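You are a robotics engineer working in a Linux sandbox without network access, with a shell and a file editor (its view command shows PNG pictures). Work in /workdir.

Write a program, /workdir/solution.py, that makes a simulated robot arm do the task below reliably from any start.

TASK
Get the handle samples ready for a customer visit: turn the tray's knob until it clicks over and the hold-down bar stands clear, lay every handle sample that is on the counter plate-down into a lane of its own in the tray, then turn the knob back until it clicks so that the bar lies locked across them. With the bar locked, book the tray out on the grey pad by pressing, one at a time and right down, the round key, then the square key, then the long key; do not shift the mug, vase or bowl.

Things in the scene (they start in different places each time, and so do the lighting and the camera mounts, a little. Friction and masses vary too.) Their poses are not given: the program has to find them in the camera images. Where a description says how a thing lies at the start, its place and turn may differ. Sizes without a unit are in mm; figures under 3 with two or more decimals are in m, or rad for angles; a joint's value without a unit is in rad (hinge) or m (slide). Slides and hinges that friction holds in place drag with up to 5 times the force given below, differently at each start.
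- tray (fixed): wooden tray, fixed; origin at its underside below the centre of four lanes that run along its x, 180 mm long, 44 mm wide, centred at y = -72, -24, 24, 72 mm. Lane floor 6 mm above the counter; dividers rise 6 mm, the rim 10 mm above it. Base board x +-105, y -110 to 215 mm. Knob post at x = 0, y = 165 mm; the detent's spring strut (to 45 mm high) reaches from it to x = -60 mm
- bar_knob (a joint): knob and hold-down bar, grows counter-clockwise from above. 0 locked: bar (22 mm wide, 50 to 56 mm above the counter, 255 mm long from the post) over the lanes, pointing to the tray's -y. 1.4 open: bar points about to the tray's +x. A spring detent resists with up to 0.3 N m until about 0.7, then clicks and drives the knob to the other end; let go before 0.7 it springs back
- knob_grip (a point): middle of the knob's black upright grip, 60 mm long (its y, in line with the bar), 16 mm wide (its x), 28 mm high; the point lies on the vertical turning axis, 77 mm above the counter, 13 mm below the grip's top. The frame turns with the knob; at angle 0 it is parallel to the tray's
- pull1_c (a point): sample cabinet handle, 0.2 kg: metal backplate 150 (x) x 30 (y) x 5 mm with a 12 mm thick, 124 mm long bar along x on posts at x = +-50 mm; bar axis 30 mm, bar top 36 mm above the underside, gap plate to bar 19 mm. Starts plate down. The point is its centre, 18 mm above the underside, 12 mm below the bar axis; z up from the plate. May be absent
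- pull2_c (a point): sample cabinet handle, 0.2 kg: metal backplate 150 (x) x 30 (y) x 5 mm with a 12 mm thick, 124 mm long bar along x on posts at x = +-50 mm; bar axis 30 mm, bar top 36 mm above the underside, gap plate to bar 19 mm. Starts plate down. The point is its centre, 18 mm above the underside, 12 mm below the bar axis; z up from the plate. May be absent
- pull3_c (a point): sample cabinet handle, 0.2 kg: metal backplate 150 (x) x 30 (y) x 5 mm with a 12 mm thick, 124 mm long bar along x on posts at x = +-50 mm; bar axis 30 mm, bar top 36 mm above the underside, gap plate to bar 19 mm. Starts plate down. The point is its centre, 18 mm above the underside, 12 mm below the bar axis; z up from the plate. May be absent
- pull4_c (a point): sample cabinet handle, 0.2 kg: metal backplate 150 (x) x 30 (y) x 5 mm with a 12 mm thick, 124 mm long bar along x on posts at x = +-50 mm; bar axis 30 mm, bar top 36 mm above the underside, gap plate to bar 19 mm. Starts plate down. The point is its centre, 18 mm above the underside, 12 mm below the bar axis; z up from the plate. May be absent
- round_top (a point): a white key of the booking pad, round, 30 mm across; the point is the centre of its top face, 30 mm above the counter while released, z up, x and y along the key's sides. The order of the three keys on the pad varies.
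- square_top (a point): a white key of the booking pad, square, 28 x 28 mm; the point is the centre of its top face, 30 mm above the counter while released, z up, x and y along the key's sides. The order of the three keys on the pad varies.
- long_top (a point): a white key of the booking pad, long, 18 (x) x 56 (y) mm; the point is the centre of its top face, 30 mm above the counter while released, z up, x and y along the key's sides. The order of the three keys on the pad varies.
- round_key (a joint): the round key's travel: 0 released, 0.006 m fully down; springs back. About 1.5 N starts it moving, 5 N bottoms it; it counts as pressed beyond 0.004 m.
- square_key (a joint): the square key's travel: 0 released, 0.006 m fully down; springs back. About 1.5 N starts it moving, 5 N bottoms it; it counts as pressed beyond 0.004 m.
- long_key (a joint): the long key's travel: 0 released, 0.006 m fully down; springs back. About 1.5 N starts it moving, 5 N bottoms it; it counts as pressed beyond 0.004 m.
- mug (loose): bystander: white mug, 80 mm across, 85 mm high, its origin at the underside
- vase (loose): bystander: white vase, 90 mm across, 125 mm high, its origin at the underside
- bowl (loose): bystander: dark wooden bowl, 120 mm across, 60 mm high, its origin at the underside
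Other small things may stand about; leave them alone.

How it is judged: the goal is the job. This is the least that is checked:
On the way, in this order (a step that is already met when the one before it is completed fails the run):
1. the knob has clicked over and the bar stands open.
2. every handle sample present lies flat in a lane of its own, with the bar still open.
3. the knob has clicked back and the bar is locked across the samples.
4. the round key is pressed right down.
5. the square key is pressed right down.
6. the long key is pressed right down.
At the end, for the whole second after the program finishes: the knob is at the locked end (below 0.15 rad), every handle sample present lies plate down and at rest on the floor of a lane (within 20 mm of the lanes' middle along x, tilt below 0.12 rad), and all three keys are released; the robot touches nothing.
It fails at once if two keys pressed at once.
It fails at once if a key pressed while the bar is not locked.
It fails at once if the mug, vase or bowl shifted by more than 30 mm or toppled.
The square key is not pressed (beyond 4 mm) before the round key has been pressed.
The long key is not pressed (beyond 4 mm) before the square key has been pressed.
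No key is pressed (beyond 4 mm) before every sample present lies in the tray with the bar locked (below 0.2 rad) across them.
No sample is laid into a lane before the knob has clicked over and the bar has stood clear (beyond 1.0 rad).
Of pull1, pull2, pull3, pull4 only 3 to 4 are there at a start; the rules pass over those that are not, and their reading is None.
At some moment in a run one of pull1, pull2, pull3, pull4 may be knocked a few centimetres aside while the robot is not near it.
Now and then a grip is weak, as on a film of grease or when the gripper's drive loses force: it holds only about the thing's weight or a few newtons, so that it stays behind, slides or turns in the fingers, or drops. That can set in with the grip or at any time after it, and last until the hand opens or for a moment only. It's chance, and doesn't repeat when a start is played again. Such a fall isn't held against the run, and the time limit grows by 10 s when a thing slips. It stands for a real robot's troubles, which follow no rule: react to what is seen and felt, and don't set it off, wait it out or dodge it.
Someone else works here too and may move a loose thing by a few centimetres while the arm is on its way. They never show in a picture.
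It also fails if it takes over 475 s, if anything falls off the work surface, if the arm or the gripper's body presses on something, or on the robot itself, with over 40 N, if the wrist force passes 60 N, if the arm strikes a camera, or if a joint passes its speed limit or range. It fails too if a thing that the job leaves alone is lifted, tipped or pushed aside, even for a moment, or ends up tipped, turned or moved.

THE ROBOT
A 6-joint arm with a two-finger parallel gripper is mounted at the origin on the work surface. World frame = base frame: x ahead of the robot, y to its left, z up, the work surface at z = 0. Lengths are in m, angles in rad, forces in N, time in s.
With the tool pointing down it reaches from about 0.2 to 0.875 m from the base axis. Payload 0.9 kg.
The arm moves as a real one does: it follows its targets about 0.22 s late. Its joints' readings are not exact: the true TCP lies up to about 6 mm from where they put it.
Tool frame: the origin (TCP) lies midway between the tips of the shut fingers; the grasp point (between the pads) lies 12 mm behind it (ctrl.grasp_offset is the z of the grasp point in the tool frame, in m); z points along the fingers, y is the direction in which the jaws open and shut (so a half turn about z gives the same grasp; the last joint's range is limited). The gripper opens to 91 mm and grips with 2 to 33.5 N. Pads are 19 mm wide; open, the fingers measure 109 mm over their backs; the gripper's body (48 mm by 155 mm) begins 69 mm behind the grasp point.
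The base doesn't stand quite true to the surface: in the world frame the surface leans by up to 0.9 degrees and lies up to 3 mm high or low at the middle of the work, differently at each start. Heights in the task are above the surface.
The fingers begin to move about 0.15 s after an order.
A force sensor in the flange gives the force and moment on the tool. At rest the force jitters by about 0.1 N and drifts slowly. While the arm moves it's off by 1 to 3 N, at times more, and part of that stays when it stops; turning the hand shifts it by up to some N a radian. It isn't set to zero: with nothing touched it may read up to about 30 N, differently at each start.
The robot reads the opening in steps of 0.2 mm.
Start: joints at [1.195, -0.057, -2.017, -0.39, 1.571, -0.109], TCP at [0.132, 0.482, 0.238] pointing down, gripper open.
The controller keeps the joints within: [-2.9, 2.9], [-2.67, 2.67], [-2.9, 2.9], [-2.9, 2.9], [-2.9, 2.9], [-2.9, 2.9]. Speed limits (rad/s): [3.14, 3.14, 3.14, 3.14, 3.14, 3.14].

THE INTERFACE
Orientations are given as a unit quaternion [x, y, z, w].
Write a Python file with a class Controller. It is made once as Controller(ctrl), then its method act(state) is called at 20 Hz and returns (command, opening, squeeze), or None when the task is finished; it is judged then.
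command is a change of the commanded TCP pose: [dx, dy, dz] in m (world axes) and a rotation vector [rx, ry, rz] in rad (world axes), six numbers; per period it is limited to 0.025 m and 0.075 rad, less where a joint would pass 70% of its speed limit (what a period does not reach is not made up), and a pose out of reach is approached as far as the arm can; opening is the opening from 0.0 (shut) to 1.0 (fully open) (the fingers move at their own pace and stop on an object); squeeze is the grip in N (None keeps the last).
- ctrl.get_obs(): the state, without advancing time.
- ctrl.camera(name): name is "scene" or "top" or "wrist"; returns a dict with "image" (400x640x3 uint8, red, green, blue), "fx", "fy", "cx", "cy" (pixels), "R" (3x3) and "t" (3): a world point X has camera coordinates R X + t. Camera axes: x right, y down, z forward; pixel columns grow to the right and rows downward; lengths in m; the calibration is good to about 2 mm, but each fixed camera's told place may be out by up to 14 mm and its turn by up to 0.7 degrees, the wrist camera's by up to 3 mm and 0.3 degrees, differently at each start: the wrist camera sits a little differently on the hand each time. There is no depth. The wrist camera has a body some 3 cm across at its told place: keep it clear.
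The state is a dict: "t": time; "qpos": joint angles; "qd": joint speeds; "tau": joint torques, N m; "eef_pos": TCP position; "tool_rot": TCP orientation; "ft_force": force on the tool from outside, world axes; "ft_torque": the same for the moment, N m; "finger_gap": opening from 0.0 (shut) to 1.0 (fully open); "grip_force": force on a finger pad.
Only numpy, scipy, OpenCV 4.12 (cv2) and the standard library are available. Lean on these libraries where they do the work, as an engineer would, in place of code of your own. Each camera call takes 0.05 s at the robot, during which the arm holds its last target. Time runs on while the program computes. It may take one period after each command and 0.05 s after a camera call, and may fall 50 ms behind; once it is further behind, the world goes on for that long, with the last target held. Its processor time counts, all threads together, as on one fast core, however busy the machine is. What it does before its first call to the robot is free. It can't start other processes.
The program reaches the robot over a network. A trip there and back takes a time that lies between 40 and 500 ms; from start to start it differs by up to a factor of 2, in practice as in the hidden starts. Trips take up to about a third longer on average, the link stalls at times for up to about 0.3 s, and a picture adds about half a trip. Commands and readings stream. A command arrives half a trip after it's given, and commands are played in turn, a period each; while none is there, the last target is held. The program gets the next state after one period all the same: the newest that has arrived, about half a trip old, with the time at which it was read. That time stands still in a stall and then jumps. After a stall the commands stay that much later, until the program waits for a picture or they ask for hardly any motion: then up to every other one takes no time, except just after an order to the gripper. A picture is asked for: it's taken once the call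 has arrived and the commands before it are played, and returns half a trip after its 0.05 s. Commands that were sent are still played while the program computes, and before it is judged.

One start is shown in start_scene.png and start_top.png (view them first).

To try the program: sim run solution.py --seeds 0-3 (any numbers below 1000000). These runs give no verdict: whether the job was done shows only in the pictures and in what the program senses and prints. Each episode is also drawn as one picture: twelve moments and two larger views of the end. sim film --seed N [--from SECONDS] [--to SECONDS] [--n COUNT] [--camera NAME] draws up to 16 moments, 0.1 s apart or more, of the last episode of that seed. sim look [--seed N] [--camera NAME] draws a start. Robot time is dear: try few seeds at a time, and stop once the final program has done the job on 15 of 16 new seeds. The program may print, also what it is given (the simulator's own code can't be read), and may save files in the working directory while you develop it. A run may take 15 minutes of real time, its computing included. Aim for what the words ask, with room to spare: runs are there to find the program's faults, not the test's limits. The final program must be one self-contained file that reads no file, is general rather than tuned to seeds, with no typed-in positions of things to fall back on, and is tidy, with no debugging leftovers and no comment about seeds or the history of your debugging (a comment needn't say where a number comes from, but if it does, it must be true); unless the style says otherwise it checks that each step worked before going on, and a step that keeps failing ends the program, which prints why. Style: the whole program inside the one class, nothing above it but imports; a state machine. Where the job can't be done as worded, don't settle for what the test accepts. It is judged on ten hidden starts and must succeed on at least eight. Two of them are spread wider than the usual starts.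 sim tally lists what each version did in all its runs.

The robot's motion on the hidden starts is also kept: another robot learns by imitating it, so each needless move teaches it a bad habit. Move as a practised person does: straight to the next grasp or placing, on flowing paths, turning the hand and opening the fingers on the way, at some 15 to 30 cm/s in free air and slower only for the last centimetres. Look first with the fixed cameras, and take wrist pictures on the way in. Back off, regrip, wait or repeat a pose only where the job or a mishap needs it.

View /workdir/start_scene.png

View /workdir/start_top.png

```bash
cd /workdir; ls -la; sim --help; sim run --help; sim film --help; sim look --help; python3 -V; nproc; python3 -c "import numpy, scipy, cv2; print(numpy.__version__, scipy.__version__, cv2.__version__)"
```

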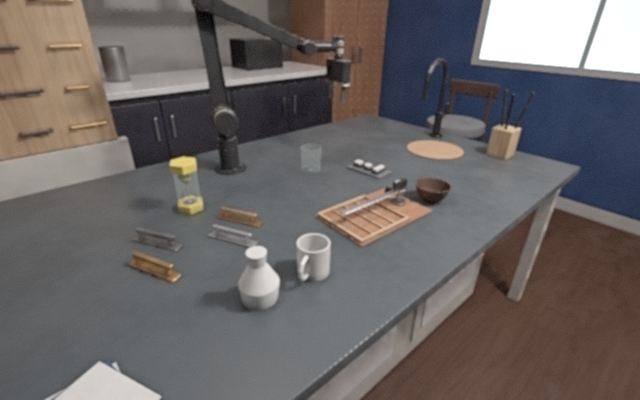

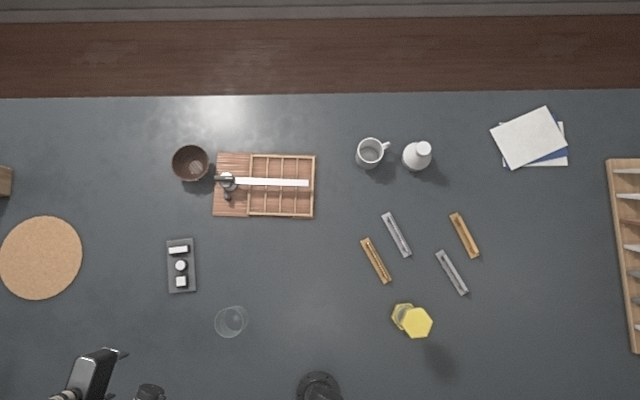

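```text
total 624
drwxr-xr-x  3 agent agent   4096 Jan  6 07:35 .
drwxr-xr-x 23 root  root    4096 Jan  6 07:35 ..
drwxr-xr-x  2 agent agent   4096 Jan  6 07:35 pics
-rw-r--r--  1 agent agent 315103 Jan  1  1970 start_scene.png
-rw-r--r--  1 agent agent 308574 Jan  1  1970 start_top.png
usage: sim [-h] {run,look,film,tally} ...

positional arguments:
  {run,look,film,tally}

options:
  -h, --help            show this help message and exit
usage: sim run [-h] [--seeds SEEDS] [--film] program

positional arguments:
  program

options:
  -h, --help     show this help message and exit
  --seeds SEEDS
  --film
usage: sim film [-h] [--seed SEED] [--from START] [--to STOP] [--n N]
                [--camera CAMERA]

options:
  -h, --help       show this help message and exit
  --seed SEED
  --from START
  --to STOP
  --n N
  --camera CAMERA
usage: sim look [-h] [--seed SEED] [--camera CAMERA]

options:
  -h, --help       show this help message and exit
  --seed SEED
  --camera CAMERA
Python 3.13.15
4
2.3.5 1.16.1 4.12.0
```

```bash
cd /workdir; for s in 0 1 2 3 4 5 6 7; do sim look --seed $s --camera top; done; sim look --seed 0 --camera wrist; sim look --seed 0; ls pics; sim tally
```

```text
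picture: /workdir/pics/look_1.png
picture: /workdir/pics/look_2.png
picture: /workdir/pics/look_3.png
picture: /workdir/pics/look_4.png
picture: /workdir/pics/look_5.png
picture: /workdir/pics/look_6.png
picture: /workdir/pics/look_7.png
picture: /workdir/pics/look_8.png
picture: /workdir/pics/look_9.png
picture: /workdir/pics/look_10.png
look_1.png
look_10.png
look_2.png
look_3.png
look_4.png
look_5.png
look_6.png
look_7.png
look_8.png
look_9.png
no runs yet
```

```bash
cd /workdir; python3 -c "
import cv2,numpy as np
I=[cv2.imread(f'pics/look_{i}.png') for i in range(1,11)]
print([i.shape for i in I])
cv2.imwrite('m1.png',np.vstack([np.hstack(I[0:2]),np.hstack(I[2:4])]))
cv2.imwrite('m2.png',np.vstack([np.hstack(I[4:6]),np.hstack(I[6:8])]))
cv2.imwrite('m3.png',np.hstack(I[8:10]))
"
```

View /workdir/m1.png

View /workdir/m2.png

View /workdir/m3.png

```text
[(400, 640, 3), (400, 640, 3), (400, 640, 3), (400, 640, 3), (400, 640, 3), (400, 640, 3), (400, 640, 3), (400, 640, 3), (400, 640, 3), (400, 640, 3)]
```

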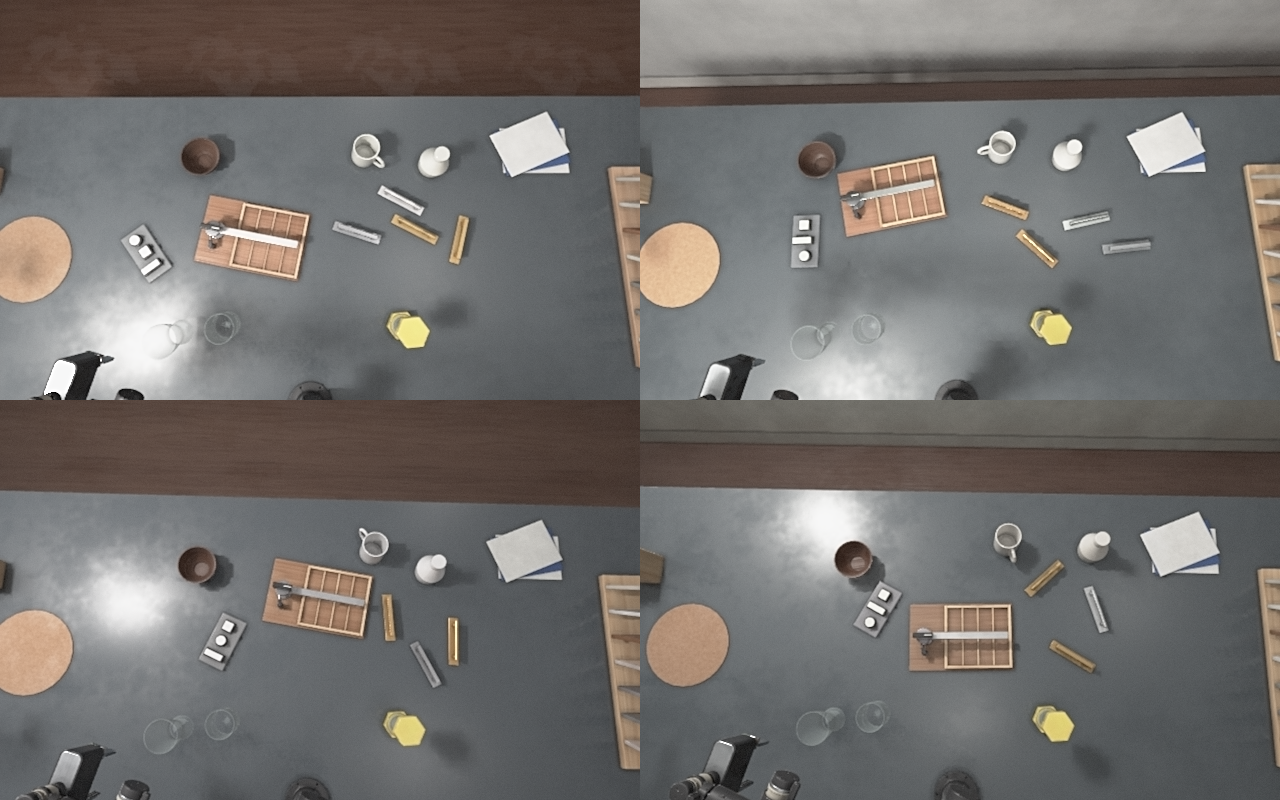

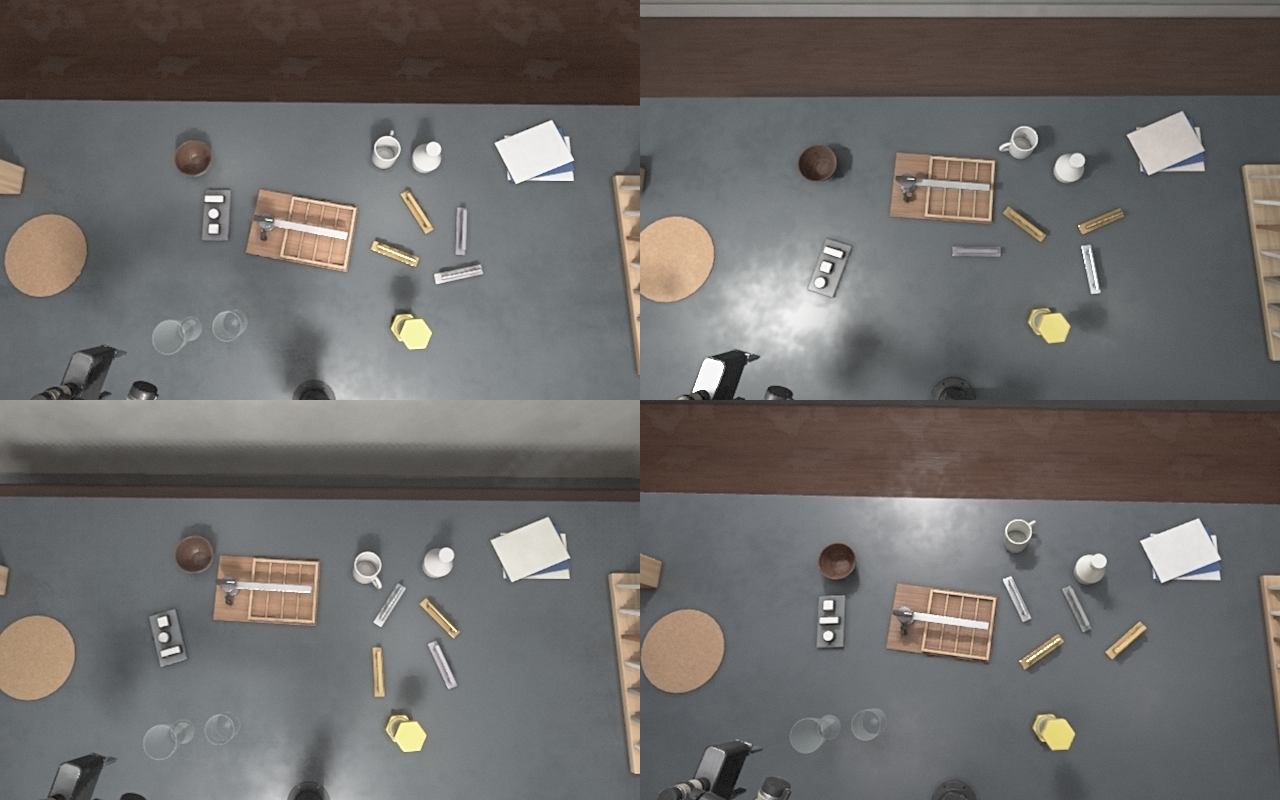

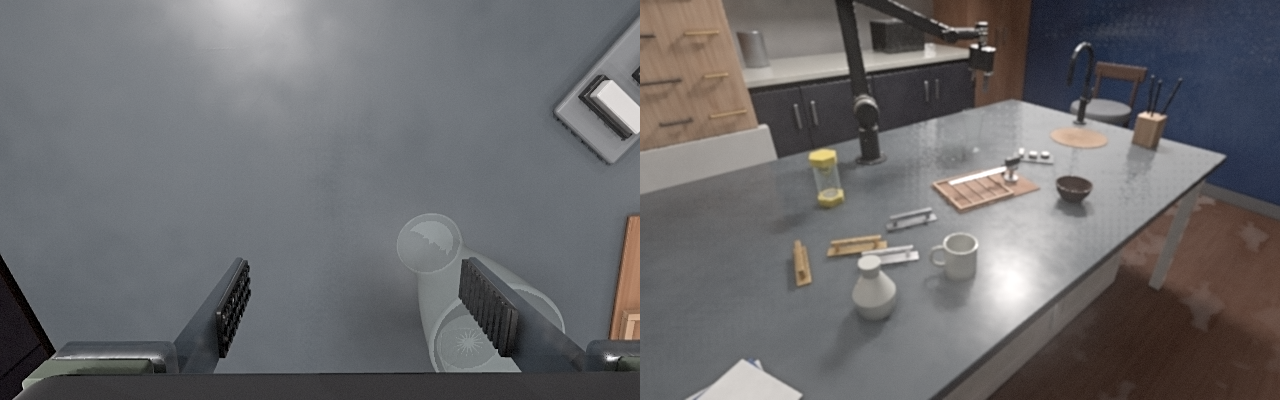

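```bash
cd /workdir; mkdir -p data dev; cat > dev/probe0.py <<'E'
import numpy as np, pickle, time, os, glob
class Controller:
    def __init__(s, ctrl):
        s.c=ctrl
    def act(s, st):
        d={'st':st}
        for n in ('top','scene','wrist'):
            d[n]=s.c.camera(n); d['t_'+n]=s.c.get_obs()['t']
        k=len(glob.glob('/workdir/data/start_*.pkl'))
        pickle.dump(d,open(f'/workdir/data/start_{k:03d}.pkl','wb'))
        if k==0:
            print(st, s.c.grasp_offset, [a for a in dir(s.c) if not a.startswith('_')])
            for n in ('top','scene','wrist'):
                print(n,{a:b for a,b in d[n].items() if a!='image'}, -d[n]['R'].T@d[n]['t'])
        print(k,os.getcwd(),[d['t_'+n] for n in ('top','scene','wrist')])
        return None
E
time sim run dev/probe0.py --seeds 0-1
```

```text
seed 0: ran (3.69 s)
  peaks (forces smoothed over 0.04 s; joint_speed as a share of its limit): {'wrist_N': 0.01, 'joint_speed': 0.0}
  printed:
    {'t': 0.0, 'qpos': array([ 1.19611066, -0.054892  , -2.01743955, -0.38685542,  1.57169235,
           -0.10923056]), 'qd': array([ 2.57531207e-04, -2.42948839e-04, -4.38564294e-04,  2.11454196e-04,
           -3.71502981e-04,  4.31972334e-05]), 'tau': array([-1.33542860e-02, -8.46681008e+00,  1.03295214e+01, -1.96464505e+00,
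           -1.16177678e-03,  1.44498790e-03]), 'eef_pos': array([0.13080777, 0.48207194, 0.23696866]), 'tool_rot': array([ 0.79446295,  0.60730752, -0.0023269 ,  0.0008823 ]), 'ft_force': array([ 2.39966886,  4.13044976, -6.88777423]), 'ft_torque': array([ 0.10957022, -0.14119439, -0.04587597]), 'grip_force': 0.0, 'finger_gap': 1.0002193463478835} -0.0115 ['PlanningError', 'camera', 'get_obs', 'grasp_offset']
    top {'fx': 386.9432135699037, 'fy': 386.9432135699037, 'cx': 322.0313372725117, 'cy': 204.13001874786633, 'R': array([[-0.01298664, -0.99988982, -0.00718949],
           [-0.98410037,  0.01405465, -0.17705627],
           [ 0.17713781,  0.00477582, -0.98417447]]), 't': array([-0.0284353 ,  0.58524228,  1.11744045])} [ 0.37762691 -0.04199423  1.20317274]
    scene {'fx': 350.91289888610817, 'fy': 350.91289888610817, 'cx': 317.87220655256715, 'cy': 200.2689431754512, 'R': array([[ 0.66198767,  0.74944677,  0.01009297],
           [ 0.37681302, -0.32113875, -0.86883937],
           [-0.64790761,  0.57896411, -0.4949912 ]]), 't': array([-0.35773068, -0.14847716,  1.45164159])} [ 1.23329106 -0.62003004  0.59315757]
    wrist {'fx': 371.0038841578502, 'fy': 371.0038841578502, 'cx': 325.492930881796, 'cy': 207.69441262465966, 'R': array([[ 0.96488702, -0.2626616 , -0.00138496],
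           [-0.2529067 , -0.93045043,  0.26514183],
           [-0.07093121, -0.25548165, -0.96420843]]), 't': array([0.01247597, 0.44651006, 0.52289652])} [0.13797717 0.5523229  0.38581001]
    0 /workdir [0.525, 1.3917, 2.0917]
seed 1: ran (3.83 s)
  peaks (forces smoothed over 0.04 s; joint_speed as a share of its limit): {'wrist_N': 0.01, 'joint_speed': 0.0}
  printed:
    1 /workdir [0.6, 1.3583, 2.1417]
2 run

real	0m4.769s
user	0m0.027s
sys	0m0.016s
```

```bash
cd /workdir; time sim run dev/probe0.py --seeds 2-39 | grep -v peaks | grep -v printed | paste - - ; ls pics | head -80; sim tally
```

```text
seed 2: ran (3.27 s)	    2 /workdir [0.4167, 1.1083, 1.7583]
seed 3: ran (3.35 s)	    3 /workdir [0.4833, 1.0917, 1.8167]
seed 4: ran (4.06 s)	    5 /workdir [0.575, 1.6667, 2.5083]
seed 5: ran (3.74 s)	    4 /workdir [0.5833, 1.375, 2.1833]
seed 6: ran (3.04 s)	    6 /workdir [0.35, 0.95, 1.5667]
seed 7: ran (3.63 s)	    7 /workdir [0.5917, 1.275, 2.1083]
seed 8: ran (3.22 s)	    8 /workdir [0.4667, 1.0917, 1.7417]
seed 9: ran (4.0 s)	    9 /workdir [0.675, 1.575, 2.4083]
seed 10: ran (3.18 s)	    10 /workdir [0.4083, 1.0583, 1.6417]
seed 11: ran (3.02 s)	    11 /workdir [0.45, 0.9167, 1.5333]
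seed 12: ran (3.85 s)	    12 /workdir [0.5167, 1.4583, 2.2667]
seed 13: ran (3.92 s)	    13 /workdir [0.5667, 1.3, 2.35]
seed 14: ran (3.35 s)	    15 /workdir [0.4333, 1.0833, 1.8583]
seed 15: ran (2.97 s)	    14 /workdir [0.375, 0.925, 1.4667]
seed 16: ran (3.25 s)	    16 /workdir [0.5, 1.1, 1.7667]
seed 17: ran (4.02 s)	    17 /workdir [0.5417, 1.4833, 2.4333]
seed 18: ran (3.33 s)	    18 /workdir [0.5333, 1.15, 1.85]
seed 19: ran (3.83 s)	    19 /workdir [0.5917, 1.4667, 2.15]
seed 20: ran (3.91 s)	    20 /workdir [0.625, 1.4917, 2.3333]
seed 21: ran (3.38 s)	    21 /workdir [0.4333, 1.225, 1.85]
seed 22: ran (3.76 s)	    23 /workdir [0.45, 1.3167, 2.2167]
seed 23: ran (3.11 s)	    22 /workdir [0.4333, 1.0333, 1.6333]
seed 24: ran (3.37 s)	    24 /workdir [0.475, 1.1417, 1.8667]
seed 25: ran (3.83 s)	    25 /workdir [0.5333, 1.45, 2.2917]
seed 26: ran (3.77 s)	    26 /workdir [0.55, 1.3333, 2.2083]
seed 27: ran (3.03 s)	    27 /workdir [0.3667, 0.975, 1.5667]
seed 28: ran (3.43 s)	    28 /workdir [0.5, 1.1833, 1.9]
seed 29: ran (2.98 s)	    29 /workdir [0.375, 0.8667, 1.4667]
seed 30: ran (3.13 s)	    30 /workdir [0.3917, 0.9833, 1.6083]
seed 31: ran (4.04 s)	    31 /workdir [0.625, 1.475, 2.3583]
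seed 32: ran (3.89 s)	    32 /workdir [0.6167, 1.4333, 2.325]
seed 33: ran (3.85 s)	    33 /workdir [0.5583, 1.475, 2.2583]
seed 34: ran (3.48 s)	    34 /workdir [0.4417, 1.2167, 1.975]
seed 35: ran (3.07 s)	    35 /workdir [0.4167, 0.9417, 1.6083]
seed 36: ran (3.81 s)	    37 /workdir [0.5833, 1.4583, 2.25]
seed 37: ran (2.98 s)	    36 /workdir [0.375, 0.9417, 1.5083]
seed 38: ran (3.34 s)	    38 /workdir [0.4583, 1.1667, 1.7833]
seed 39: ran (3.68 s)	    39 /workdir [0.5583, 1.3, 2.1417]
38 run	
look_1.png
look_10.png
look_2.png
look_3.png
look_4.png
look_5.png
look_6.png
look_7.png
look_8.png
look_9.png
version 1, dev/probe0.py: 40 runs, on seeds 0-39; peak wrist force 0 N, highest fall 0 mm, largest shift of a thing to be left alone 0 mm
The program as it stands hasn't run.

real	0m57.471s
user	0m0.028s
sys	0m0.022s
```

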